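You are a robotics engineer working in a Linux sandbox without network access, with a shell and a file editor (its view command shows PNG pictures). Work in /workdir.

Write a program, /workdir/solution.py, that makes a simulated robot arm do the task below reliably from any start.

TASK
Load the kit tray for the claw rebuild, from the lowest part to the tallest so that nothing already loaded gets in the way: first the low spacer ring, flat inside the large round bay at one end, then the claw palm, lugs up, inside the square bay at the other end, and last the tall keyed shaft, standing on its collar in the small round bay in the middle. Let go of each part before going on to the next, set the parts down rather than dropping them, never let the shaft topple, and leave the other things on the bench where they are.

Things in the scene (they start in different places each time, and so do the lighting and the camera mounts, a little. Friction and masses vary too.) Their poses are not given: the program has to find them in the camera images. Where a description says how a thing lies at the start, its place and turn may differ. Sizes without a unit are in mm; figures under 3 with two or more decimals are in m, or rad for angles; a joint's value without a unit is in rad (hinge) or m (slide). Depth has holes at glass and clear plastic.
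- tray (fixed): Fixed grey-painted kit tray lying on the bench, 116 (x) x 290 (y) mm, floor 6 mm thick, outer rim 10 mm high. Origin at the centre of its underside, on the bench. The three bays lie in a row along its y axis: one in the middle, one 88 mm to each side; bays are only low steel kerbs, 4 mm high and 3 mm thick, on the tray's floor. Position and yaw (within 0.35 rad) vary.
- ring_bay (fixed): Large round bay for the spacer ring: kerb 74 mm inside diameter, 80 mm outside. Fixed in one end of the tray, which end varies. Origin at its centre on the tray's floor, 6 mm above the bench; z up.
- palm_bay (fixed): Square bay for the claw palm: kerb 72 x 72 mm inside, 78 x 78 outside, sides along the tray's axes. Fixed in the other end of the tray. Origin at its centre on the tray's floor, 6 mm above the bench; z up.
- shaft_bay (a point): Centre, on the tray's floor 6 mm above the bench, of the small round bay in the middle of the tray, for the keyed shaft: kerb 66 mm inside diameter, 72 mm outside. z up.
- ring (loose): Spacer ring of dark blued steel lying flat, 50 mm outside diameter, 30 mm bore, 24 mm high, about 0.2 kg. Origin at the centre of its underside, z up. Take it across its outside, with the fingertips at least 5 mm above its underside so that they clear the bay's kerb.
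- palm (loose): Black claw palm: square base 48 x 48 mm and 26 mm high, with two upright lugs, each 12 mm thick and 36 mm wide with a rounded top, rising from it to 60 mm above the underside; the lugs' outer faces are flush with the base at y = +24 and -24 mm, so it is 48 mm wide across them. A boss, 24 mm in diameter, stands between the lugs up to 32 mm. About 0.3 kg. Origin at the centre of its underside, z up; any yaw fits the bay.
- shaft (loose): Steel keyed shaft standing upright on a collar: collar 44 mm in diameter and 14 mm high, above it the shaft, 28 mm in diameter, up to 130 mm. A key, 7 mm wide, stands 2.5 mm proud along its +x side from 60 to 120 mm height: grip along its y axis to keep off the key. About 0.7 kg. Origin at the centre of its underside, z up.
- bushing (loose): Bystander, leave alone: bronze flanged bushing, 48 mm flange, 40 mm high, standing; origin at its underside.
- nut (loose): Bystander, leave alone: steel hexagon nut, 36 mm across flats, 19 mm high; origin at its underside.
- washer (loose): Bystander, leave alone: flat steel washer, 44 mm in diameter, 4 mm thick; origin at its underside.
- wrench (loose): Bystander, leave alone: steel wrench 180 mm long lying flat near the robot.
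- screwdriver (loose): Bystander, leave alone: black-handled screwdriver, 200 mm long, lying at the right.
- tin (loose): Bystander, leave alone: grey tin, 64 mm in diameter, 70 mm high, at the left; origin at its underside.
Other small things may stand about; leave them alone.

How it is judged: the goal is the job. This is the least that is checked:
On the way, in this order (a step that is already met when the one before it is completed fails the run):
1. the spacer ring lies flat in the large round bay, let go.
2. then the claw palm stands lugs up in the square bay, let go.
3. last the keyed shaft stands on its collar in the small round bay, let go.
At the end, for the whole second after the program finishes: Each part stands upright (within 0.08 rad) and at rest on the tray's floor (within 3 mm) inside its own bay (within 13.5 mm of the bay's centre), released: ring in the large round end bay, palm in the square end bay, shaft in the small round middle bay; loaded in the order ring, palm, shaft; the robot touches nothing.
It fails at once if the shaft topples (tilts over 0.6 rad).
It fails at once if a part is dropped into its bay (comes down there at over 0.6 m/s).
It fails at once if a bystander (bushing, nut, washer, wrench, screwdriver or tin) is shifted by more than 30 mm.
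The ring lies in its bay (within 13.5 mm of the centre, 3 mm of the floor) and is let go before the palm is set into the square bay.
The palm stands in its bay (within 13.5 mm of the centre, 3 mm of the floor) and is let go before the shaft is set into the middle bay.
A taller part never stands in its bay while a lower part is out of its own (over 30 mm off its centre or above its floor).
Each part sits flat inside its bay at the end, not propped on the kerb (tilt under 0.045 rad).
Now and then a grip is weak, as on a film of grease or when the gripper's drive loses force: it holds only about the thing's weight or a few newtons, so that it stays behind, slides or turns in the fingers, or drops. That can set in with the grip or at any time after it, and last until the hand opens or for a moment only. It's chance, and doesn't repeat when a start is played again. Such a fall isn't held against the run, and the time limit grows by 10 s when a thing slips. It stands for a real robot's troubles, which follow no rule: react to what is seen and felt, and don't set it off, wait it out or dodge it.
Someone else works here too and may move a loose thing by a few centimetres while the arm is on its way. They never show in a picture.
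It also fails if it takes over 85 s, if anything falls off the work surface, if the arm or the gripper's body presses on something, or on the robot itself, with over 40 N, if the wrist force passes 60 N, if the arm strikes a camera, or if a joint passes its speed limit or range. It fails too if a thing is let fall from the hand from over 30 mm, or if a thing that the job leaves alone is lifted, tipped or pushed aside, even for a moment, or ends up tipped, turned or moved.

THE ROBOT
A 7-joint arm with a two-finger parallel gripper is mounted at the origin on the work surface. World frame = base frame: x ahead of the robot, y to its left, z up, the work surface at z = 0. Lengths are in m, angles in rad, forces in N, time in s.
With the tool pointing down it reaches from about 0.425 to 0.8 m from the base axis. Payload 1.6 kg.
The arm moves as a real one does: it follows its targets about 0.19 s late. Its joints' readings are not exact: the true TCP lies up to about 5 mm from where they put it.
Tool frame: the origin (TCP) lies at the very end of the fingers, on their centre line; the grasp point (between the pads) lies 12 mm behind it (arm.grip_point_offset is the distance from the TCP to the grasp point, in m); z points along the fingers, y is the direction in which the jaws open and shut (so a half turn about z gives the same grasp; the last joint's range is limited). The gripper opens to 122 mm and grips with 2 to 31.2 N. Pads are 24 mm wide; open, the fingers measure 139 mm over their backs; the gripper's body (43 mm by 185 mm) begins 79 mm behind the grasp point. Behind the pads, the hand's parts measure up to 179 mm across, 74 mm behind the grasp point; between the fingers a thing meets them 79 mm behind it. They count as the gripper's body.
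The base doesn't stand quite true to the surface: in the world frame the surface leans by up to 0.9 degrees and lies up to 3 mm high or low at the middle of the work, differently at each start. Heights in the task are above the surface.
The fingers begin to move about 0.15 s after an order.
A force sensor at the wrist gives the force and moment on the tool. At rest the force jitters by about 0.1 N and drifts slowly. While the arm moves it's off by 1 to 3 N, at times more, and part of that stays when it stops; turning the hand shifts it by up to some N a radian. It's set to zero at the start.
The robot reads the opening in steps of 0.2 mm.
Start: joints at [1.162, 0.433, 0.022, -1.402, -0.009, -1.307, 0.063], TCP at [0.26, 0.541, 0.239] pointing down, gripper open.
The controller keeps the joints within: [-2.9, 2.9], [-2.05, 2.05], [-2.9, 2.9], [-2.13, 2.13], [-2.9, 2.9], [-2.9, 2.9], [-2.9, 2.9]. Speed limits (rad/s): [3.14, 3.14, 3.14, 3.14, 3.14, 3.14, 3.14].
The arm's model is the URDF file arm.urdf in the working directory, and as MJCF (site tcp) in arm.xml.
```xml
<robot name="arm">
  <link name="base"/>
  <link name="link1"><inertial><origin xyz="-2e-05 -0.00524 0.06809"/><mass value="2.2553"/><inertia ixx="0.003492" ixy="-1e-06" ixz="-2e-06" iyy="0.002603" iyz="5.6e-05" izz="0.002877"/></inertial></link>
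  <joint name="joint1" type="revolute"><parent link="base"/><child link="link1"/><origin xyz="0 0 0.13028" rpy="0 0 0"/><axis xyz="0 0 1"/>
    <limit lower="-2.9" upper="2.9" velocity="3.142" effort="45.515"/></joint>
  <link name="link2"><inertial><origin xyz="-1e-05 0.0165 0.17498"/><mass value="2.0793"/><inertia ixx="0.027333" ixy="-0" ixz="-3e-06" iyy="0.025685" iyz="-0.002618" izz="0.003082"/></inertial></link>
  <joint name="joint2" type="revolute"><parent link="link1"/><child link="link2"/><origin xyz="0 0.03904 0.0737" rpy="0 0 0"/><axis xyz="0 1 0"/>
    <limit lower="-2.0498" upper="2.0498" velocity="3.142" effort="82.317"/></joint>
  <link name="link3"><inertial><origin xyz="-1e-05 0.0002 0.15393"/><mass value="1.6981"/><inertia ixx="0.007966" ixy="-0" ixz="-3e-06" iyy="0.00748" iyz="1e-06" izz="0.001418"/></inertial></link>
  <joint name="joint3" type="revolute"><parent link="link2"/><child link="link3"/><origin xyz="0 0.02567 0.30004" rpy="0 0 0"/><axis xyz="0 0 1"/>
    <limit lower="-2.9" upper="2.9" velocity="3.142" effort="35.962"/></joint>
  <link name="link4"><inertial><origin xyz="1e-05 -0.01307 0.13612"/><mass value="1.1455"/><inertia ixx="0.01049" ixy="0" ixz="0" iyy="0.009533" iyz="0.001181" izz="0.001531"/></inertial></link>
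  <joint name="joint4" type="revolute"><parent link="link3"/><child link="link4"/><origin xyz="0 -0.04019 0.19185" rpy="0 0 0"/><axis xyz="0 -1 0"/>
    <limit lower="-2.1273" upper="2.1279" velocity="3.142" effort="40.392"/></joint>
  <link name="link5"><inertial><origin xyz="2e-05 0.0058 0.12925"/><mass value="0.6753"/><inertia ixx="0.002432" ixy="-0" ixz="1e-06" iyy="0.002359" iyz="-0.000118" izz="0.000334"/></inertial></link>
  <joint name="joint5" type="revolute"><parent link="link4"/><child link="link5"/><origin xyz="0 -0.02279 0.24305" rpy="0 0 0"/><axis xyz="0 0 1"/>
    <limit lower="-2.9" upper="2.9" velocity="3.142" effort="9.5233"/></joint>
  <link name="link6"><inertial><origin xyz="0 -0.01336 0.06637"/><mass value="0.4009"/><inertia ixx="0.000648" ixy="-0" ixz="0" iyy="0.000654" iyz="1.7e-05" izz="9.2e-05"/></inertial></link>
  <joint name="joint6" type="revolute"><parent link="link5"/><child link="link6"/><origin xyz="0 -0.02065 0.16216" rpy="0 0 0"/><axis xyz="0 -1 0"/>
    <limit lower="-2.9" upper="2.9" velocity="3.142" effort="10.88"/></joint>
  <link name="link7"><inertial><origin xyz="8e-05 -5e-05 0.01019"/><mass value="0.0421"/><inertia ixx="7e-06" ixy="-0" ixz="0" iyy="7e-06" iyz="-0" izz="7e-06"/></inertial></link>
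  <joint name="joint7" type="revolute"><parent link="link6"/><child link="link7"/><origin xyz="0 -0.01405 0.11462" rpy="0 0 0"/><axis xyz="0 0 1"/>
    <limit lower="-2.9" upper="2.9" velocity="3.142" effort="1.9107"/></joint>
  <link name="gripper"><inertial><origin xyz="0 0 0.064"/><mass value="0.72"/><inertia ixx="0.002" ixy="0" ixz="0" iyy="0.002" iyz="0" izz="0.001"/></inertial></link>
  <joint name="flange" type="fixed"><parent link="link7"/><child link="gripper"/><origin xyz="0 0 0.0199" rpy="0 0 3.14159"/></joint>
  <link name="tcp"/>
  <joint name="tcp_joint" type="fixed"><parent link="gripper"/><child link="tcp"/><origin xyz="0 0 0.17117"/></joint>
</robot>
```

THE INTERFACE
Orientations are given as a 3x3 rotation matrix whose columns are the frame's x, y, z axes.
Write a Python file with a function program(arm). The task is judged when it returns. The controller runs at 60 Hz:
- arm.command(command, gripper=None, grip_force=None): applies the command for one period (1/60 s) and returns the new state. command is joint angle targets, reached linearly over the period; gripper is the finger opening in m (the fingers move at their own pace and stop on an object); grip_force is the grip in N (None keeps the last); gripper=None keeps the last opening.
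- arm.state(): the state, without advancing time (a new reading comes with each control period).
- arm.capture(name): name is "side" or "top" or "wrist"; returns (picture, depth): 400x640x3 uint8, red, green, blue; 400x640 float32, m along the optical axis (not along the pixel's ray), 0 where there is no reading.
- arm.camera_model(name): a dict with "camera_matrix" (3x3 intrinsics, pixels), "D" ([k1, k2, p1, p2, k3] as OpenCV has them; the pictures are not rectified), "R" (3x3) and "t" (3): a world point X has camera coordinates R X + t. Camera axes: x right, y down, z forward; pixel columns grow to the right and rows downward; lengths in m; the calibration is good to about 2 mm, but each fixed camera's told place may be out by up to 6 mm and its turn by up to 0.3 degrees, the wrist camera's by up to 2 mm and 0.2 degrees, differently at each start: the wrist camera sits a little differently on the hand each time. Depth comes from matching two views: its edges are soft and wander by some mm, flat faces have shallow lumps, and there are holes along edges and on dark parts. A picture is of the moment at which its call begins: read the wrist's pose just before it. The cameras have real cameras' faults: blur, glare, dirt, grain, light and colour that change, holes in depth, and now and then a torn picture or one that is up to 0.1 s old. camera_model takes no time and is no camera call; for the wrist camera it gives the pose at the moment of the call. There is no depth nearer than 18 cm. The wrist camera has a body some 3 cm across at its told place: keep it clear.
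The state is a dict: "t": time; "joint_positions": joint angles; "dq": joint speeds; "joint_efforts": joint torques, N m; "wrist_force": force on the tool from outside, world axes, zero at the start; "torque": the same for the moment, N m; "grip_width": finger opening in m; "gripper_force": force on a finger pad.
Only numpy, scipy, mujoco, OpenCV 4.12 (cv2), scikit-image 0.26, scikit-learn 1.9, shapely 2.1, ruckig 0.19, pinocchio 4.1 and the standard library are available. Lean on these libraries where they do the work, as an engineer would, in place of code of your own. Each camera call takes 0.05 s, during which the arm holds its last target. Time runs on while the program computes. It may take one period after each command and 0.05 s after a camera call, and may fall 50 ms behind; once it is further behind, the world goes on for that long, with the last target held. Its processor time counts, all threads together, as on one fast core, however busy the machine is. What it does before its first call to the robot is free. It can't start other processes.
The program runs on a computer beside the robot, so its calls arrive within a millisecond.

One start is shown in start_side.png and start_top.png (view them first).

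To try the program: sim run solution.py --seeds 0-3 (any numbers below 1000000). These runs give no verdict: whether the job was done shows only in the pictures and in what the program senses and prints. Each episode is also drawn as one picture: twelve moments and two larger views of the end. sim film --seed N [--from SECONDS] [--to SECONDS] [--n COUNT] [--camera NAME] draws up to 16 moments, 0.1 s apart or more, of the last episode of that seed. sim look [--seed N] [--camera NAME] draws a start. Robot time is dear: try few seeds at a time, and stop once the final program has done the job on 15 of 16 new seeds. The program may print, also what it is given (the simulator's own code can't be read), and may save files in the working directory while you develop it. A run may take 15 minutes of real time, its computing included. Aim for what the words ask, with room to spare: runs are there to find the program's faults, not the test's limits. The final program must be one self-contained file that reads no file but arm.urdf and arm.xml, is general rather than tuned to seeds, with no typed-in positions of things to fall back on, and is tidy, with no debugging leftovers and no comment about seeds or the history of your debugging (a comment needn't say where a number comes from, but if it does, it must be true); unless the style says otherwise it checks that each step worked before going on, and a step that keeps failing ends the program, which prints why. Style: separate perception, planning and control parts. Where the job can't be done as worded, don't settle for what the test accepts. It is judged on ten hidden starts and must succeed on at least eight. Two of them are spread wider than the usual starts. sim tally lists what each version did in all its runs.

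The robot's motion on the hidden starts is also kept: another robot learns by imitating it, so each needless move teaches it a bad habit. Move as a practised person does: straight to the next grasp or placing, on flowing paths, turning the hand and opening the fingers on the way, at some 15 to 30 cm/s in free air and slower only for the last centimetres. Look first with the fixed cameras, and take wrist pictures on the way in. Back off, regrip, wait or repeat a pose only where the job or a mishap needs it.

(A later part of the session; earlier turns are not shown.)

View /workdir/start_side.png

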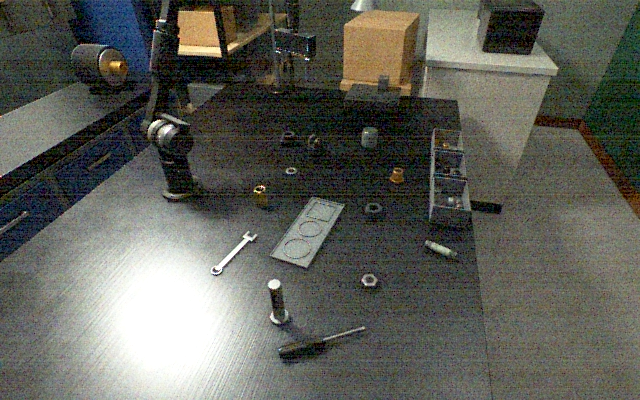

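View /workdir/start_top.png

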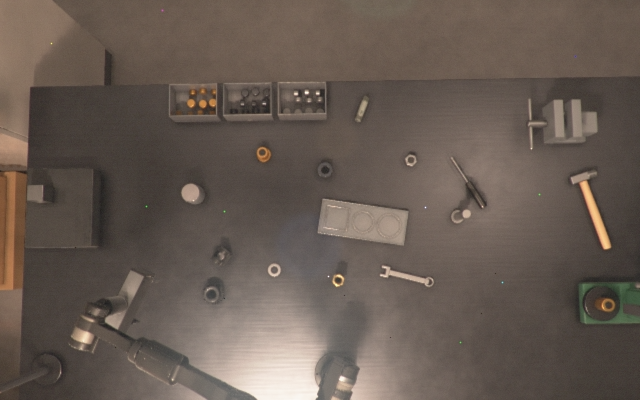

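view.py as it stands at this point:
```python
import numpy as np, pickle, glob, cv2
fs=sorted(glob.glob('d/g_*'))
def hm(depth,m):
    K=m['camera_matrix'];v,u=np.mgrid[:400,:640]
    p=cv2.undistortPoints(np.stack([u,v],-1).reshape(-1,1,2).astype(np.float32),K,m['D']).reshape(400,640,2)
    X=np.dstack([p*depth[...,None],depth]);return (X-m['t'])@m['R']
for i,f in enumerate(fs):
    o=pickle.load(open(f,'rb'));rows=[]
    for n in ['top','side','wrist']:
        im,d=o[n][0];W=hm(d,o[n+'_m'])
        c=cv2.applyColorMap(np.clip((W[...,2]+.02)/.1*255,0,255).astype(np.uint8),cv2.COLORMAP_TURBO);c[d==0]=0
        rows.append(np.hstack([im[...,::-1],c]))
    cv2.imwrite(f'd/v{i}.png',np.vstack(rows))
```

```bash
cd /workdir; cat > fly.py <<'E'
import numpy as np, pickle, mujoco, cv2, time
m=mujoco.MjModel.from_xml_path('arm.xml');d=mujoco.MjData(m)
def fk(q):
    d.qpos[:]=q;mujoco.mj_kinematics(m,d);mujoco.mj_comPos(m,d);return d.site_xpos[0].copy(),d.site_xmat[0].reshape(3,3).copy()
def ik(q,p,yaw):
    c,s=np.cos(yaw),np.sin(yaw);Rt=np.array([[c,s,0],[s,-c,0],[0,0,-1]]);q=q.copy()
    for _ in range(4):
        x,R=fk(q);J=np.zeros((6,7));mujoco.mj_jacSite(m,d,J[:3],J[3:],0)
        e=np.r_[p-x,cv2.Rodrigues(Rt@R.T)[0].ravel()];k=[0,1,3,4,5,6]
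        q[k]+=np.linalg.solve(J[:,k],e)
    return q
def program(arm):
    log=[];pics=[]
    q=np.array([1.162, 0.433, 0.022, -1.402, -0.009, -1.307, 0.063]);p,R=fk(q);cur=np.r_[p,np.arctan2(R[1,0],R[0,0])]
    mt=arm.camera_model('top')
    def px(u,v,z):
        r=mt['R'].T@np.linalg.inv(mt['camera_matrix'])@[u,v,1];o=-mt['R'].T@mt['t'];return (o+r*(z-o[2])/r[2])[:2]
    def cap():
        s=arm.state();c=arm.camera_model('wrist');pics.append((s,c,*arm.capture('wrist')))
    def go(t,T,caps=(),g=None,hold=.6):
        nonlocal q,cur
        t0=arm.state()['t'];caps=list(caps);t=np.array(t)
        while True:
            tt=arm.state()['t']-t0
            if tt>T+hold:break
            c=caps and tt>caps[0]
            u=min(1,(tt+1/60+(.025 if c else 0))/T);x=cur+(t-cur)*(10*u**3-15*u**4+6*u**5)
            q=ik(q,x[:3],x[3]);s=arm.command(q,gripper=g,grip_force=31);log.append((s,q,x))
            if c: caps.pop(0);cap()
        cur=t
    palm=px(200,221,.04);ring=px(336,193,.02);sh=px(399,228,.13);tr=px(298,224,.01)
    go([*palm,.14,.5],1.6,[1.2,2.0],g=.085)
    go([*palm,.09,.5],.6,[1.0])
    go([*tr,.16,0],1.5,[1.9])
    go([*ring,.10,0],1.2,[.7,1.0,1.6])
    go([*ring,.2,0],.7,hold=0)
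    go([*sh,.22,-.3],1.5,[1.0,1.9],g=.06)
    go([*sh,.16,-.3],.6,[1.0])
    go([*sh,.16,1.2],1.0,[1.4])
    go([*(sh+[0,.1]),.16,1.2],1.0,g=0.)
    go([*(sh+[0,.1]),.02,1.2],1.2,hold=1)
    f0=arm.state()['wrist_force'][2];x=cur.copy()
    for i in range(150):
        x[2]-=.02/60;q=ik(q,x[:3],x[3]);s=arm.command(q);log.append((s,q,x.copy()))
        if s['wrist_force'][2]-f0>4:break
    for i in range(40): s=arm.command(q);log.append((s,q,x.copy()))
    pickle.dump((log,pics),open('d/fly.pkl','wb'))
E
sim run fly.py --seeds 0; cat > b.py <<'E'
import pickle,numpy as np,cv2
from fly import fk
from view import hm
np.set_printoptions(precision=1,suppress=True,linewidth=200)
log,pics=pickle.load(open('d/fly.pkl','rb'))
T=np.array([l[0]['t'] for l in log]);X=np.array([l[2][:3] for l in log])
for i,(s,q,x) in enumerate(log):
    if i%8==0 or (i>len(log)-70 and i%2==0):
        p,R=fk(s['joint_positions']);xd=np.array([np.interp(s['t']-.19,T,X[:,k]) for k in range(3)])
        print('%.2f'%s['t'],x[:3]*1e3,(p-xd)*1e3,(s['joint_positions']-q)*1e3,s['wrist_force'],'%.1f %.1f'%(s['grip_width']*1e3,s['gripper_force']))
rows=[]
for s,c,im,d in pics:
    W=hm(d,c);cc=cv2.applyColorMap(np.clip((W[...,2]+.005)/(.07 if len(rows)<7 else .15)*255,0,255).astype(np.uint8),cv2.COLORMAP_TURBO);cc[d==0]=0
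    rows.append(np.hstack([im[...,::-1],cc]))
cv2.imwrite('d/a.png',np.vstack([rows[i] for i in (1,2,3,6)]));cv2.imwrite('d/b.png',np.vstack(rows[7:]))
E
python3 b.py
```

View /workdir/d/a.png

View /workdir/d/b.png

```text
seed 0: ran (19.43 s)
  peaks (forces smoothed over 0.04 s; joint_speed as a share of its limit): {'wrist_N': 20.61, 'joint_speed': 0.83}
seed 0 drawn, picture: /workdir/pics/film_5_0.png
1 run
0.02 [260.3 540.5 238.4] [-4.1  3.2 -6. ] [ 3.   9.4  4.  -0.2  3.8  2.7  0.1] [ 0.4 -0.3  0.7] 121.8 0.0
0.15 [262.  539.6 237.7] [-4.1  3.3 -6.2] [ 6.2  9.4  4.   1.1  3.8  1.4 -1.1] [0.3 0.4 0.1] 121.8 0.0
0.28 [270.2 535.2 234.3] [-4.2  3.4 -5.8] [20.9  7.9  4.6  7.9  3.4 -6.7 -6.7] [-0.3 -0.5  0.3] 103.7 0.0
0.42 [287.6 526.  227.1] [ 0.3  3.  -3.5] [ 39.4   2.8   3.2  19.    1.4 -16.8 -13.9] [-1.3  0.4  1.3] 86.6 0.0
0.55 [313.9 512.  216.2] [ 2.9  0.5 -2.8] [ 59.6  -6.1   1.9  20.8   1.2 -26.8 -22.2] [-0.4  0.9 -0.9] 85.2 0.0
0.68 [347.2 494.3 202.5] [ 4.7 -1.   1. ] [ 76.7 -21.8   0.9  17.6   1.1 -33.2 -29.7] [-2.5  1.   1.5] 85.0 0.0
0.82 [383.9 474.8 187.3] [ 5.1 -1.1  4. ] [ 87.  -35.8   0.4   9.6   1.1 -35.7 -35.4] [-2.6 -0.1  1.9] 85.0 0.0
0.95 [420.1 455.6 172.3] [ 4.8 -0.8  4.8] [ 87.4 -44.4   0.   -2.3   1.  -32.  -38.2] [-0.6 -1.5 -0.4] 85.0 0.0
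1.08 [451.9 438.7 159.2] [ 3.3 -1.4  4.2] [ 77.9 -47.7  -0.5 -16.3   0.7 -23.5 -37.2] [0.6 2.2 1.9] 85.0 0.0
1.22 [476.2 425.8 149.1] [ 0.8 -4.   2.9] [ 59.  -44.1  -0.6 -25.8   0.8 -18.1 -32. ] [ 2.4  0.5 -0.8] 85.0 0.0
1.40 [494.4 416.1 141.6] [ 3.7 -8.6  3.8] [ 23.8 -30.1  -5.2 -20.9  -1.   -8.  -17.3] [1.8 0.7 0.1] 85.0 0.0
1.53 [498.1 414.2 140.1] [ 0.4 -3.1  2.7] [  9.9 -15.3  -1.7 -11.1   0.   -1.8  -6.4] [0.8 0.4 0.2] 85.0 0.0
1.67 [498.2 414.1 140. ] [-0.7 -1.1  1.8] [ 2.6 -5.6 -1.7 -3.9  0.2 -0.4 -1.2] [ 1.7 -0.5  0.8] 85.0 0.0
1.80 [498.2 414.1 140. ] [-0.4 -0.4  0.8] [ 0.9 -1.9 -1.3 -1.3  0.3 -0.   0.2] [0.7 0.1 0.6] 85.0 0.0
1.93 [498.2 414.1 140. ] [-1.2  1.2  0.3] [ 2.8 -0.7 -0.4 -0.4  0.3  0.   0.3] [ 1.6 -0.1  0.9] 85.0 0.0
2.12 [498.2 414.1 140. ] [-2.8  3.3  0.1] [ 6.7 -0.1 -0.1 -0.1  0.2  0.   0.3] [ 0.7 -0.3  1.1] 85.0 0.0
2.25 [498.2 414.1 139.9] [-2.8  3.4 -0. ] [ 6.  -0.1  0.7  0.   0.5 -0.2  0.2] [0.8 0.1 1.1] 85.0 0.0
2.38 [498.2 414.1 133.3] [-0.7  1.3 -0.2] [  1.8  -5.5   0.4   8.2   0.2 -13.1  -0. ] [ 0.6 -0.6  0.4] 85.0 0.0
2.52 [498.2 414.1 115. ] [ 2.   2.4 -1.1] [  0.3 -17.5   0.4  28.1   0.7 -38.6  -0.4] [ 0.3 -0.5  1.3] 85.0 0.0
2.65 [498.2 414.1  96.8] [ 1.6  2.  -2.4] [  0.1 -21.7   0.5  29.3   1.  -46.   -0.9] [ 1.5 -0.3  1.2] 85.0 0.0
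2.78 [498.2 414.1  90.1] [ 0.5  0.8 -0.2] [ -0.1 -12.    0.6  15.5   0.6 -27.   -0.4] [ 2.4 -0.1 -1.1] 85.0 0.0
2.92 [498.2 414.1  90. ] [0.  0.3 2.3] [-0.2 -3.   0.6  4.8  0.2 -8.6 -0.1] [ 1.7 -0.2  0.4] 85.0 0.0
3.05 [498.2 414.1  90. ] [0.2 0.4 1.2] [-0.2 -0.9  0.6  1.8 -0.  -2.2 -0. ] [ 1.1 -0.5  1. ] 85.0 0.0
3.18 [498.2 414.1  90. ] [0.1 0.3 0.6] [-0.2 -0.5  0.6  0.8 -0.  -0.5 -0. ] [ 1.1 -0.3  0.6] 85.0 0.0
3.37 [498.2 414.1  90. ] [0.  0.3 0.3] [-0.2 -0.3  0.6  0.3 -0.  -0.   0. ] [ 1.  -0.6  1. ] 85.0 0.0
3.50 [498.2 413.6  90.1] [-0.   0.2  0.1] [ 0.3  0.5  0.6  1.1 -0.  -0.3 -0.2] [ 1.2 -0.   0.8] 85.0 0.0
3.63 [498.  406.4  91.7] [-0.4 -0.1 -0.4] [ 8.2 10.5  0.7 13.5 -0.1 -3.3 -2.9] [ 0.5 -0.1  0.2] 85.0 0.0
3.77 [497.4 386.3  96.1] [-1.6 -3.1 -4.7] [25.3 37.   1.1 38.7 -0.4 -9.6 -8.5] [1.3 0.1 0.7] 85.0 0.0
3.90 [496.2 352.1 103.6] [-1.6 -5.9 -4.4] [ 47.9  59.7   1.1  66.1  -1.2 -15.3 -13.4] [ 1.5 -0.4 -0.9] 85.0 0.0
4.03 [494.8 306.2 113.6] [-0.4 -7.1 -2. ] [ 72.3  74.8   0.9  84.9  -2.4 -15.9 -14.1] [-0.2  0.8  2. ] 85.0 0.0
4.17 [493.1 253.9 125. ] [ 0.6 -7.4 -1. ] [ 93.9  81.8   0.7  87.1  -3.4 -10.3  -9.1] [ 0.9 -3.   0.9] 85.0 0.0
4.30 [491.4 201.6 136.4] [ 1.5 -6.7 -0.4] [107.1  77.4   0.4  74.6  -3.7  -1.3  -0.3] [ 1.7 -1.2  2.3] 85.0 0.0
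4.43 [489.9 155.8 146.4] [ 2.1 -5.1 -0.2] [106.6  63.7   0.2  53.8  -3.6   7.4   9. ] [-0.5 -0.6  0.7] 85.0 0.0
4.57 [488.8 121.5 153.9] [ 2.8 -4.5 -0.4] [86.8 45.4  0.1 32.7 -3.3 11.5 14. ] [ 2.5 -0.1 -0.3] 85.0 0.0
4.70 [488.2 101.4 158.3] [ 2.9 -8.5 -0.6] [53.6 27.5 -7.2 16.5 -4.2  8.5 13.2] [ 1.  -4.2  1.5] 85.0 0.0
4.83 [488.   94.2 159.9] [ 0.6 -5.8 -1. ] [22.2 13.2 -5.6  6.5 -2.8  0.6  8.1] [ 1.6 -1.5  0.3] 85.0 0.0
4.97 [487.9  93.7 160. ] [ 0.3 -2.8 -1. ] [ 3.2  4.6 -3.6  1.9 -1.5 -1.   3.3] [ 1.6 -1.3  1.2] 85.0 0.0
5.10 [487.9  93.7 160. ] [-0.2  0.2 -0.6] [ 0.9  1.6 -0.4  0.5 -0.3 -1.   1.3] [ 0.8 -0.8  0.3] 85.0 0.0
5.23 [487.9  93.7 160. ] [-0.6  1.6 -0.3] [ 3.4  0.7  0.1  0.1 -0.2 -1.   0.5] [ 1.4 -1.4  1. ] 85.0 0.0
5.42 [487.9  93.7 160. ] [-1.   3.8 -0.1] [ 6.9  0.2  0.7  0.   0.6 -0.9  0.2] [ 1.2 -0.1  0.5] 85.0 0.0
5.55 [487.9  93.7 160. ] [-0.6  1.9 -0.1] [ 3.6  0.1  0.4  0.   0.  -0.8 -0.1] [ 1.5 -1.1  1.4] 85.0 0.0
5.68 [489.6  91.6 159. ] [-0.2  1.  -0. ] [ 6.3 -3.2  0.5 -1.8  0.3 -1.6  4.8] [ 1.7 -0.5  1.4] 85.0 0.0
5.82 [497.1  82.3 154.6] [ 0.3 -1.   0.2] [ 22.3 -18.2   0.7 -10.8   0.8  -6.2  21.1] [ 1.5 -0.8  1.1] 85.0 0.0
5.95 [511.5  64.2 146.1] [ 0.  -3.2 -0.1] [ 44.7 -39.5   0.7 -26.5   1.8 -12.1  43.4] [ 2.4 -0.6  1.7] 85.0 0.0
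6.08 [531.   39.8 134.7] [ 2.  -3.5 -0.6] [ 62.  -54.4   0.7 -38.8   2.6 -14.1  61.1] [1.2 0.7 0.8] 85.0 0.0
6.22 [552.   13.4 122.3] [ 2.2 -3.  -0.9] [ 67.4 -63.1   0.7 -50.6   2.5 -12.   67.2] [ 0.5 -3.3  2. ] 85.0 0.0
6.40 [576.1 -16.8 108.1] [ 2.7 -1.9 -0.2] [ 53.3 -58.3   0.5 -53.5   1.8   1.4  55.7] [ 0.8 -1.  -0.1] 85.0 0.0
6.53 [586.3 -29.5 102.1] [ 0.8 -1.5  0.4] [ 32.6 -42.    0.6 -41.4   1.4   4.3  37.7] [-0.4 -2.4  1.1] 85.0 0.0
6.72 [589.9 -34.  100. ] [-1.6 -3.8  1.1] [  3.7 -14.3  -1.9 -15.   -0.1   2.9  12.2] [ 1.8 -2.2  1.6] 85.0 0.0
6.85 [589.9 -34.  100. ] [-1.1  1.8  0.9] [ 2.6 -4.4  0.7 -4.6  0.4  1.7  3.4] [ 1.8 -1.1  1.4] 85.0 0.0
6.98 [589.9 -34.  100. ] [-0.   3.8  0.4] [ 5.6 -1.6  0.7 -1.3  0.4  1.   0.7] [ 1.2 -0.9  1.2] 85.0 0.0
7.12 [589.9 -34.  100. ] [0.3 4.7 0.2] [ 6.7 -0.7  1.  -0.4  0.6  0.6 -0.3] [ 1.1 -0.3  1.2] 85.0 0.0
7.30 [589.9 -34.  100. ] [0.2 1.8 0.1] [ 2.4 -0.3  0.7 -0.1 -0.1  0.2 -0. ] [ 1.4 -0.8  0.7] 85.0 0.0
7.43 [589.9 -34.  102.3] [0.1 1.  0. ] [ 1.1  2.5  0.7 -2.4 -0.1  5.  -0.1] [ 1.3 -0.6  0.8] 85.0 0.0
7.57 [589.9 -34.  121. ] [-0.5  0.5  0.7] [  0.1  22.5   0.7 -19.5  -0.9  38.1   0.6] [ 1.6 -0.6  0.3] 85.0 0.0
7.70 [589.9 -34.  154.5] [-2.   0.1  0.5] [ -0.4  46.3   0.8 -45.1  -1.9  77.9   1. ] [ 0.8 -0.2 -1.2] 85.0 0.0
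7.83 [589.9 -34.  185.5] [-0.2 -0.3  0.1] [ -0.4  44.9   0.7 -53.4  -2.9  88.7   1. ] [1.8 0.1 0.8] 85.0 0.0
7.97 [589.9 -34.  199.3] [ 0.8 -0.4 -4.3] [ -0.4  28.2   0.6 -34.9  -2.5  56.8   0.5] [ 1.2 -0.6  1.7] 85.0 0.0
8.10 [589.8 -34.2 200. ] [ 0.8 -0.4 -7.7] [ -0.2  13.    0.6 -11.1  -1.7  19.7   0.1] [ 1.5 -0.6  1.9] 85.0 0.0
8.23 [587.5 -37.7 200.4] [-0.1 -0.1 -4.9] [ 5.8 10.1  0.7  1.8 -0.7  4.2  0.5] [ 1.3 -0.6  1.6] 80.8 0.0
8.37 [580.3 -48.7 201.5] [-0.2 -1.3 -1.3] [20.1 16.6  0.9 18.6 -0.4 -2.8  2. ] [ 0.9 -1.7  0.5] 62.5 0.0
8.50 [567.6 -68.2 203.6] [-0.  -2.8  1.7] [39.5 25.5  0.9 36.5 -0.5 -7.6  4.8] [ 1.5 -0.3  1. ] 60.2 0.0
8.63 [550.1 -95.  206.4] [-1.4 -4.   1.4] [59.3 33.4  0.9 43.9 -0.7 -8.4  9.4] [ 2.2 -2.9 -0.8] 60.0 0.0
8.77 [ 529.9 -126.1  209.6] [-1.8 -4.7  1.5] [75.5 36.   0.5 44.9 -0.9 -7.2 14.9] [ 4.1 -0.6  0.4] 60.0 0.0
8.90 [ 509.3 -157.7  212.9] [-1.5 -5.1  1.8] [83.8 32.8 -0.5 39.3 -1.1 -4.4 19.8] [ 1.6 -2.4  0.4] 60.0 0.0
9.03 [ 490.9 -185.9  215.8] [-0.9 -4.5  2. ] [81.7 25.3 -1.2 29.3 -1.2 -1.4 22. ] [ 1.2 -2.8  4.4] 60.0 0.0
9.22 [ 473.  -213.4  218.7] [-1.2 -4.1  2. ] [57.9 13.2 -1.5 15.3 -1.2 -1.3 18.5] [ 0.5 -3.3 -0.6] 60.0 0.0
9.35 [ 466.5 -223.3  219.7] [-3.6 -6.7  1.9] [29.9  6.1 -6.3  8.2 -1.  -3.3 12.6] [ 1.9 -1.6  0.6] 60.0 0.0
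9.48 [ 464.7 -226.2  220. ] [-3.1 -4.6  1.3] [ 9.9  1.6 -6.8  3.5 -0.5 -3.5  6.2] [ 0.8 -1.9  1.4] 60.0 0.0
9.62 [ 464.6 -226.2  220. ] [0.2 0.6 0.4] [ 2.9  0.3 -0.4  1.3  0.2 -1.8  1.9] [ 1.9 -1.6  1.1] 60.0 0.0
9.75 [ 464.6 -226.2  220. ] [1.  2.4 0.1] [ 4.6  0.1  0.3  0.4  0.4 -1.2  0.6] [ 1.2 -1.8  0.9] 60.0 0.0
9.88 [ 464.6 -226.2  220. ] [1.7 3.7 0. ] [ 7.1  0.   0.6  0.2  0.4 -0.7  0.1] [ 1.3 -1.6  0.8] 60.0 0.0
10.07 [ 464.6 -226.2  220. ] [ 0.7  1.8 -0.1] [ 3.1  0.1  0.3  0.1  0.5 -0.5  0.1] [ 1.3 -1.2  0.8] 60.0 0.0
10.20 [ 464.6 -226.2  219.7] [ 0.4  1.  -0.1] [ 1.6 -0.2  0.4  0.5  0.4 -1.   0. ] [ 1.2 -1.1  0.8] 60.0 0.0
10.33 [ 464.6 -226.2  209.8] [ 0.3  0.4 -0.5] [  0.3  -8.    0.3  15.1   0.6 -22.   -0.2] [ 1.7 -1.4  0.8] 60.0 0.0
10.47 [ 464.6 -226.2  186.9] [ 0.3  0.1 -1.5] [ -0.2 -27.    0.2  37.2   1.1 -57.1  -0.8] [ 1.8 -0.5  1.8] 60.0 0.0
10.60 [ 464.6 -226.2  166.2] [ 0.3  0.3 -1. ] [ -0.3 -31.6   0.4  38.5   1.9 -63.4  -1.4] [ 2.1 -2.   1.2] 60.0 0.0
10.73 [ 464.6 -226.2  160. ] [-0.   0.3  3.4] [ -0.5 -19.9   0.4  19.2   1.4 -34.2  -1.5] [ 2.1 -2.2  0.8] 60.0 0.0
10.87 [ 464.6 -226.2  160. ] [-0.1  0.1  5.3] [ -0.5  -8.3   0.4   5.5   0.6 -10.6  -1.6] [ 0.7 -1.9  0.6] 60.0 0.0
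11.00 [ 464.6 -226.2  160. ] [ 0.2 -0.   2.4] [-0.5 -3.5  0.4  1.7  0.2 -2.8 -0.8] [ 1.7 -1.4  0.4] 60.0 0.0
11.13 [ 464.6 -226.2  160. ] [ 0.2 -0.1  1. ] [-0.4 -1.4  0.4  0.6  0.1 -0.7 -0.4] [ 1.4 -1.8  0.8] 60.0 0.0
11.32 [ 464.6 -226.2  160. ] [ 0.1 -0.1  0.2] [-0.5 -0.4  0.4  0.2  0.  -0.1 -0.2] [ 1.  -1.6  0.7] 60.0 0.0
11.45 [ 464.6 -226.2  160. ] [ 0.1 -0.   0.1] [-0.4 -0.1  0.4  0.1  0.   0.   7.5] [ 1.1 -1.3  0.7] 60.0 0.0
11.58 [ 464.6 -226.2  160. ] [ 0.1 -0.   0. ] [-0.4 -0.   0.4  0.1  0.1  0.  95.6] [ 1.1 -1.2  0.6] 60.0 0.0
11.72 [ 464.6 -226.2  160. ] [ 0. -0. -0.] [ -0.4   0.    0.4   0.    0.1   0.  256.9] [ 1.2 -2.3  1.4] 60.0 0.0
11.85 [ 464.6 -226.2  160. ] [ 0. -0. -0.] [ -0.4   0.    0.4   0.    0.    0.  406. ] [ 0.5 -2.1  2.1] 60.0 0.0
11.98 [ 464.6 -226.2  160. ] [ 0. -0. -0.] [ -0.4   0.    0.4   0.    0.    0.  466.1] [ 2.1 -0.9  1.4] 60.0 0.0
12.12 [ 464.6 -226.2  160. ] [ 0. -0. -0.] [ -0.5   0.    0.4   0.    0.    0.  401.2] [ 1.3 -0.9  1.5] 60.0 0.0
12.25 [ 464.6 -226.2  160. ] [ 0. -0. -0.] [ -0.5   0.    0.4   0.    0.1   0.  245.5] [0.7 1.6 0.9] 60.0 0.0
12.38 [ 464.6 -226.2  160. ] [ 0. -0. -0.] [-0.4  0.   0.4  0.   0.   0.  90. ] [-0.2  1.   0.6] 60.0 0.0
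12.52 [ 464.6 -226.2  160. ] [ 0. -0. -0.] [-0.4  0.   0.4  0.   0.   0.  20. ] [0.2 0.9 0.7] 60.0 0.0
12.65 [ 464.6 -226.2  160. ] [ 0. -0. -0.] [-0.4  0.   0.4  0.   0.   0.   2.6] [0.3 0.4 1.2] 60.0 0.0
12.78 [ 464.6 -226.2  160. ] [ 0. -0. -0.] [-0.4  0.   0.4  0.   0.   0.  -1. ] [0.  0.3 1.1] 60.0 0.0
12.97 [ 464.6 -226.2  160. ] [ 0. -0. -0.] [-0.4  0.   0.4  0.   0.   0.  -1.3] [0.2 0.1 1.2] 60.0 0.0
13.10 [ 464.6 -224.9  160. ] [ 0. -0. -0.] [-2.8  1.1  0.4  1.6 -0.  -0.5 -3.6] [0.3 0.4 0.7] 60.0 0.0
13.23 [ 464.6 -215.9  160. ] [-0.4  0.2 -0.6] [-18.4   8.    0.3  10.   -0.2  -2.6 -17.2] [0.3 0.3 0.7] 47.9 0.0
13.37 [ 464.6 -197.3  160. ] [-1.7 -1.1 -3.4] [-46.5  21.1   0.2  21.1  -0.5  -4.  -37.3] [0.2 0.4 0.3] 22.7 0.0
13.50 [ 464.6 -173.1  160. ] [-2.3 -1.8 -3.1] [-61.6  25.8  -5.3  27.8  -1.3  -5.4 -53.9] [-0.9  0.2  0.4] 2.3 0.0
13.63 [ 464.6 -149.7  160. ] [ 1.2  3.3 -1.7] [-58.5  22.5   0.   26.9  -1.5  -4.8 -59.2] [-1.   0.1 -0.1] 0.5 0.0
13.77 [ 464.6 -133.4  160. ] [ 2.4  4.7 -1.1] [-41.5  16.2   0.9  19.4  -0.8  -2.8 -48.9] [-0.5  0.2  2.7] 0.5 0.0
13.90 [ 464.6 -126.7  160. ] [ 1.3  2.8 -0.8] [-20.3   8.7   1.4   9.9  -0.1  -3.  -27.9] [-0.7  0.1  1.3] 0.5 0.0
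14.03 [ 464.6 -126.2  160. ] [ 0.4  0.2 -0.3] [-4.9  3.   1.1  3.2 -0.4 -2.4 -9.5] [-0.5  0.9  1.2] 0.5 0.0
14.17 [ 464.6 -126.2  160. ] [ 0.1 -0.3 -0.1] [-0.9  0.9  0.8  0.9 -0.7 -1.2 -2.6] [-0.1  0.5  1.2] 0.5 0.0
14.30 [ 464.6 -126.2  160. ] [-0.  -0.1 -0.1] [-0.6  0.4  0.7  0.3 -0.4 -0.6 -0.6] [0.1 0.3 1. ] 0.5 0.0
14.43 [ 464.6 -126.2  160. ] [ 0.  -0.  -0.1] [-0.6  0.2  0.7  0.1 -0.3 -0.3 -0.1] [ 0.1 -0.1  0.4] 0.5 0.0
14.57 [ 464.6 -126.2  160. ] [ 0.1  0.1 -0. ] [-0.5  0.1  0.8  0.   0.1 -0.1 -0. ] [0.1 0.  1.2] 0.5 0.0
14.70 [ 464.6 -126.2  159.3] [ 0.1  0.1 -0. ] [-0.5 -0.7  0.8  1.   0.1 -1.8 -0.1] [0.2 0.  1.1] 0.5 0.0
14.83 [ 464.6 -126.2  152.5] [ 0.2  0.1 -0.4] [ -0.6  -8.4   0.8   8.9   0.3 -16.   -0.3] [-0.4  0.2  0.7] 0.5 0.0
14.97 [ 464.6 -126.2  136.1] [0.5 0.  0.2] [ -0.6 -26.7   0.7  22.8   0.9 -43.   -0.6] [-0.4  0.2  2.2] 0.5 0.0
15.10 [ 464.6 -126.2  111.5] [ 0.5  0.2 -1.5] [ -0.2 -41.6   0.2  34.5   2.1 -70.5  -1.1] [-0.4  1.5  2.4] 0.5 0.0
15.23 [ 464.6 -126.2   82.7] [ 0.6  0.4 -2.2] [ -0.1 -53.5   0.2  39.3   3.7 -88.5  -1.7] [0.8 0.8 0.3] 0.5 0.0
15.37 [ 464.6 -126.2   55.4] [ 0.8  0.4 -1.2] [ -0.1 -58.4   0.3  35.8   4.  -90.7  -2.1] [ 0.8 -0.8  0.8] 0.5 0.0
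15.50 [ 464.6 -126.2   34.5] [0.7 0.4 0.4] [ -0.1 -52.3   0.3  26.6   3.9 -76.3  -2. ] [ 0.5 -0.5  2. ] 0.5 0.0
15.63 [ 464.6 -126.2   23. ] [0.4 0.4 2.3] [ -0.  -36.6   0.4  15.7   3.3 -50.4  -1.5] [ 0.8 -0.3  0.8] 0.5 0.0
15.77 [ 464.6 -126.2   20. ] [0.4 0.4 3.5] [  0.  -17.7   0.4   6.6   1.9 -22.7  -0.7] [0.6 0.1 0.8] 0.5 0.0
15.90 [ 464.6 -126.2   20. ] [0.3 0.3 2.9] [ 0.  -6.2  0.4  2.   0.8 -7.  -0.2] [0.4 0.3 0.6] 0.5 0.0
16.03 [ 464.6 -126.2   20. ] [0.4 0.2 1.3] [ 0.  -2.3  0.4  0.7  0.3 -1.9 -0. ] [0.3 0.2 1.2] 0.5 0.0
16.17 [ 464.6 -126.2   20. ] [0.3 0.2 0.5] [ 0.1 -0.9  0.4  0.3  0.2 -0.5 -0. ] [0.1 0.3 1. ] 0.5 0.0
16.30 [ 464.6 -126.2   20. ] [ 0.1 -0.1  0.2] [ 0.  -0.4 -0.3  0.1  0.1 -0.2 -0. ] [0.2 0.  0.9] 0.5 0.0
16.43 [ 464.6 -126.2   20. ] [ 0.  -0.1  0.1] [ 0.  -0.2 -0.3  0.1  0.1 -0.   0. ] [-0.3 -0.2  1.2] 0.5 0.0
16.57 [ 464.6 -126.2   20. ] [-0.  -0.2  0. ] [ 0.1 -0.  -0.3  0.  -0.1 -0.  -0. ] [0.1 0.5 1.1] 0.5 0.0
16.70 [ 464.6 -126.2   20. ] [-0.  -0.1  0. ] [ 0.1 -0.  -0.3  0.  -0.1 -0.  -0. ] [0.  0.4 1. ] 0.5 0.0
16.83 [ 464.6 -126.2   19.3] [-0.  -0.1  0. ] [ 0.1 -1.1 -0.3  0.5 -0.  -1.6 -0.1] [-0.   0.5  0.9] 0.5 0.0
16.97 [ 464.6 -126.2   16.7] [ 0.3 -0.2 -0.5] [ 0.1 -4.7 -0.3  2.1  0.2 -6.  -0.3] [-0.1 -0.1  1.1] 0.5 0.0
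17.00 [ 464.6 -126.2   16. ] [ 0.3 -0.2 -0.8] [ 0.1 -5.1 -0.3  2.1  0.3 -6.1 -0.4] [0.1 0.1 1.1] 0.5 0.0
17.03 [ 464.6 -126.2   15.3] [ 0.2 -0.2 -0.7] [ 0.  -5.4 -0.3  2.1  0.3 -6.8 -0.4] [-0.1  0.   1.7] 0.5 0.0
17.07 [ 464.6 -126.2   14.7] [ 0.1 -0.2 -0.6] [ 0.  -5.6 -0.3  2.1  0.4 -7.2 -0.5] [ 0.1 -0.4  1. ] 0.5 0.0
17.10 [ 464.6 -126.2   14. ] [ 0.  -0.1 -0.5] [ 0.  -5.8 -0.3  2.1  0.5 -7.5 -0.2] [0.5 0.5 1.6] 0.5 0.0
17.13 [ 464.6 -126.2   13.3] [ 0.  -0.1 -0.4] [ 0.1 -5.9 -0.3  2.1  0.3 -7.7 -0.3] [0.1 0.5 1.8] 0.5 0.0
17.17 [ 464.6 -126.2   12.7] [ 0.  -0.1 -0.4] [ 0.  -6.  -0.3  2.2  0.3 -7.9 -0.2] [0.  0.4 1.6] 0.5 0.0
17.20 [ 464.6 -126.2   12. ] [-0.  -0.2 -0.4] [-0.  -6.  -0.3  2.2  0.3 -8.  -0.3] [ 0.3 -0.2  0.9] 0.5 0.0
17.23 [ 464.6 -126.2   11.3] [-0.  -0.2 -0.3] [ 0.  -6.1 -0.3  2.2  0.3 -8.1 -0.3] [ 0.2 -0.3  1.1] 0.5 0.0
17.27 [ 464.6 -126.2   10.7] [-0.  -0.1 -0.3] [ 0.  -6.1 -0.3  2.2  0.3 -8.2 -0.3] [0.  0.2 1.2] 0.5 0.0
17.30 [ 464.6 -126.2   10. ] [-0.  -0.1 -0.3] [ 0.  -6.1 -0.3  2.2  0.3 -8.2 -0.3] [-0.5  0.2  0.9] 0.5 0.0
17.33 [ 464.6 -126.2    9.3] [-0.  -0.1 -0.3] [-0.  -6.1 -0.3  2.2  0.3 -8.3 -0.3] [0.1 0.2 0.7] 0.5 0.0
17.37 [ 464.6 -126.2    8.7] [-0.  -0.2 -0.3] [-0.  -6.2 -0.3  2.2  0.3 -8.3 -0.3] [-0.   0.1  0.7] 0.5 0.0
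17.40 [ 464.6 -126.2    8. ] [-0.  -0.1 -0.3] [-0.  -6.2 -0.3  2.2  0.3 -8.4 -0.3] [-0.4  0.1  0.9] 0.5 0.0
17.43 [ 464.6 -126.2    7.3] [-0.  -0.2  0.2] [  0.   -6.7  -0.3   3.1   0.3 -10.5  -0.6] [-0.6  0.1  2.4] 0.5 0.5
17.47 [ 464.6 -126.2    6.7] [ 0.3 -0.2  0.7] [  0.2  -7.6  -0.4   3.6   0.3 -10.8  -1.3] [-1.3  0.3  7.1] 0.5 3.0
17.50 [ 464.6 -126.2    6.7] [ 0.4 -0.2  1.4] [  0.2  -7.4  -0.5   3.8   0.4 -11.   -1. ] [-1.6  1.   9.7] 0.5 4.1
17.53 [ 464.6 -126.2    6.7] [ 0.4 -0.2  2. ] [  0.2  -7.3  -0.5   3.8   0.3 -11.   -0.8] [-2.2  1.4 10. ] 0.5 4.4
17.57 [ 464.6 -126.2    6.7] [ 0.4 -0.2  2.6] [  0.2  -7.2  -0.5   3.9   0.3 -11.1  -0.7] [-3.2  2.  13.2] 0.5 6.1
17.60 [ 464.6 -126.2    6.7] [ 0.4 -0.2  3.3] [  0.2  -7.2  -0.5   3.8   0.4 -10.8  -0.4] [-3.5  1.9 15.8] 0.5 7.7
17.63 [ 464.6 -126.2    6.7] [ 0.4 -0.2  3.9] [  0.3  -7.1  -0.5   3.8   0.3 -10.8  -0.6] [-3.9  2.5 18.3] 0.5 9.1
17.67 [ 464.6 -126.2    6.7] [ 0.4 -0.3  4.4] [  0.3  -7.1  -0.6   3.7   0.3 -10.6  -0.7] [-4.4  2.4 19.3] 0.5 9.4
17.70 [ 464.6 -126.2    6.7] [ 0.4 -0.3  4.4] [  0.3  -7.1  -0.6   3.8   0.3 -10.7  -0.8] [-4.6  2.5 19.1] 0.5 9.3
17.73 [ 464.6 -126.2    6.7] [ 0.4 -0.3  4.4] [  0.3  -7.1  -0.6   3.7   0.4 -10.6  -0.9] [-4.6  2.7 18.4] 0.5 8.9
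17.77 [ 464.6 -126.2    6.7] [ 0.4 -0.3  4.4] [  0.3  -7.1  -0.6   3.7   0.3 -10.5  -0.8] [-4.8  2.5 18.9] 0.5 9.1
17.80 [ 464.6 -126.2    6.7] [ 0.4 -0.2  4.4] [  0.3  -7.2  -0.6   3.5   0.3 -10.2  -0.7] [-4.5  2.8 19.2] 0.5 9.1
17.83 [ 464.6 -126.2    6.7] [ 0.4 -0.3  4.4] [  0.3  -7.2  -0.6   3.5   0.3 -10.2  -0.7] [-4.8  2.8 19.5] 0.5 9.4
17.87 [ 464.6 -126.2    6.7] [ 0.4 -0.2  4.4] [  0.3  -7.2  -0.6   3.4   0.3 -10.1  -0.7] [-4.6  2.5 19.7] 0.5 9.4
17.90 [ 464.6 -126.2    6.7] [ 0.4 -0.3  4.4] [  0.3  -7.2  -0.6   3.4   0.3 -10.1  -0.7] [-4.7  2.8 19.9] 0.5 9.5
17.93 [ 464.6 -126.2    6.7] [ 0.4 -0.2  4.4] [  0.3  -7.2  -0.6   3.4   0.3 -10.1  -0.8] [-4.6  2.8 20. ] 0.5 9.5
17.97 [ 464.6 -126.2    6.7] [ 0.4 -0.2  4.3] [  0.4  -7.2  -0.6   3.4   0.3 -10.1  -0.8] [-4.8  2.6 19.8] 0.5 9.5
18.00 [ 464.6 -126.2    6.7] [ 0.4 -0.3  4.4] [  0.3  -7.3  -0.6   3.4   0.3 -10.   -0.8] [-4.5  2.9 20. ] 0.5 9.5
18.03 [ 464.6 -126.2    6.7] [ 0.4 -0.3  4.3] [  0.3  -7.2  -0.6   3.4   0.3 -10.   -0.8] [-4.6  2.6 20. ] 0.5 9.5
18.07 [ 464.6 -126.2    6.7] [ 0.4 -0.3  4.3] [  0.3  -7.2  -0.6   3.4   0.3 -10.   -0.8] [-4.7  2.9 20.1] 0.5 9.5
18.10 [ 464.6 -126.2    6.7] [ 0.4 -0.2  4.3] [  0.3  -7.3  -0.6   3.4   0.3 -10.   -0.8] [-4.5  2.5 19.7] 0.5 9.5
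18.13 [ 464.6 -126.2    6.7] [ 0.4 -0.2  4.3] [  0.3  -7.3  -0.6   3.4   0.3 -10.   -0.8] [-4.7  2.7 20.1] 0.5 9.5
```

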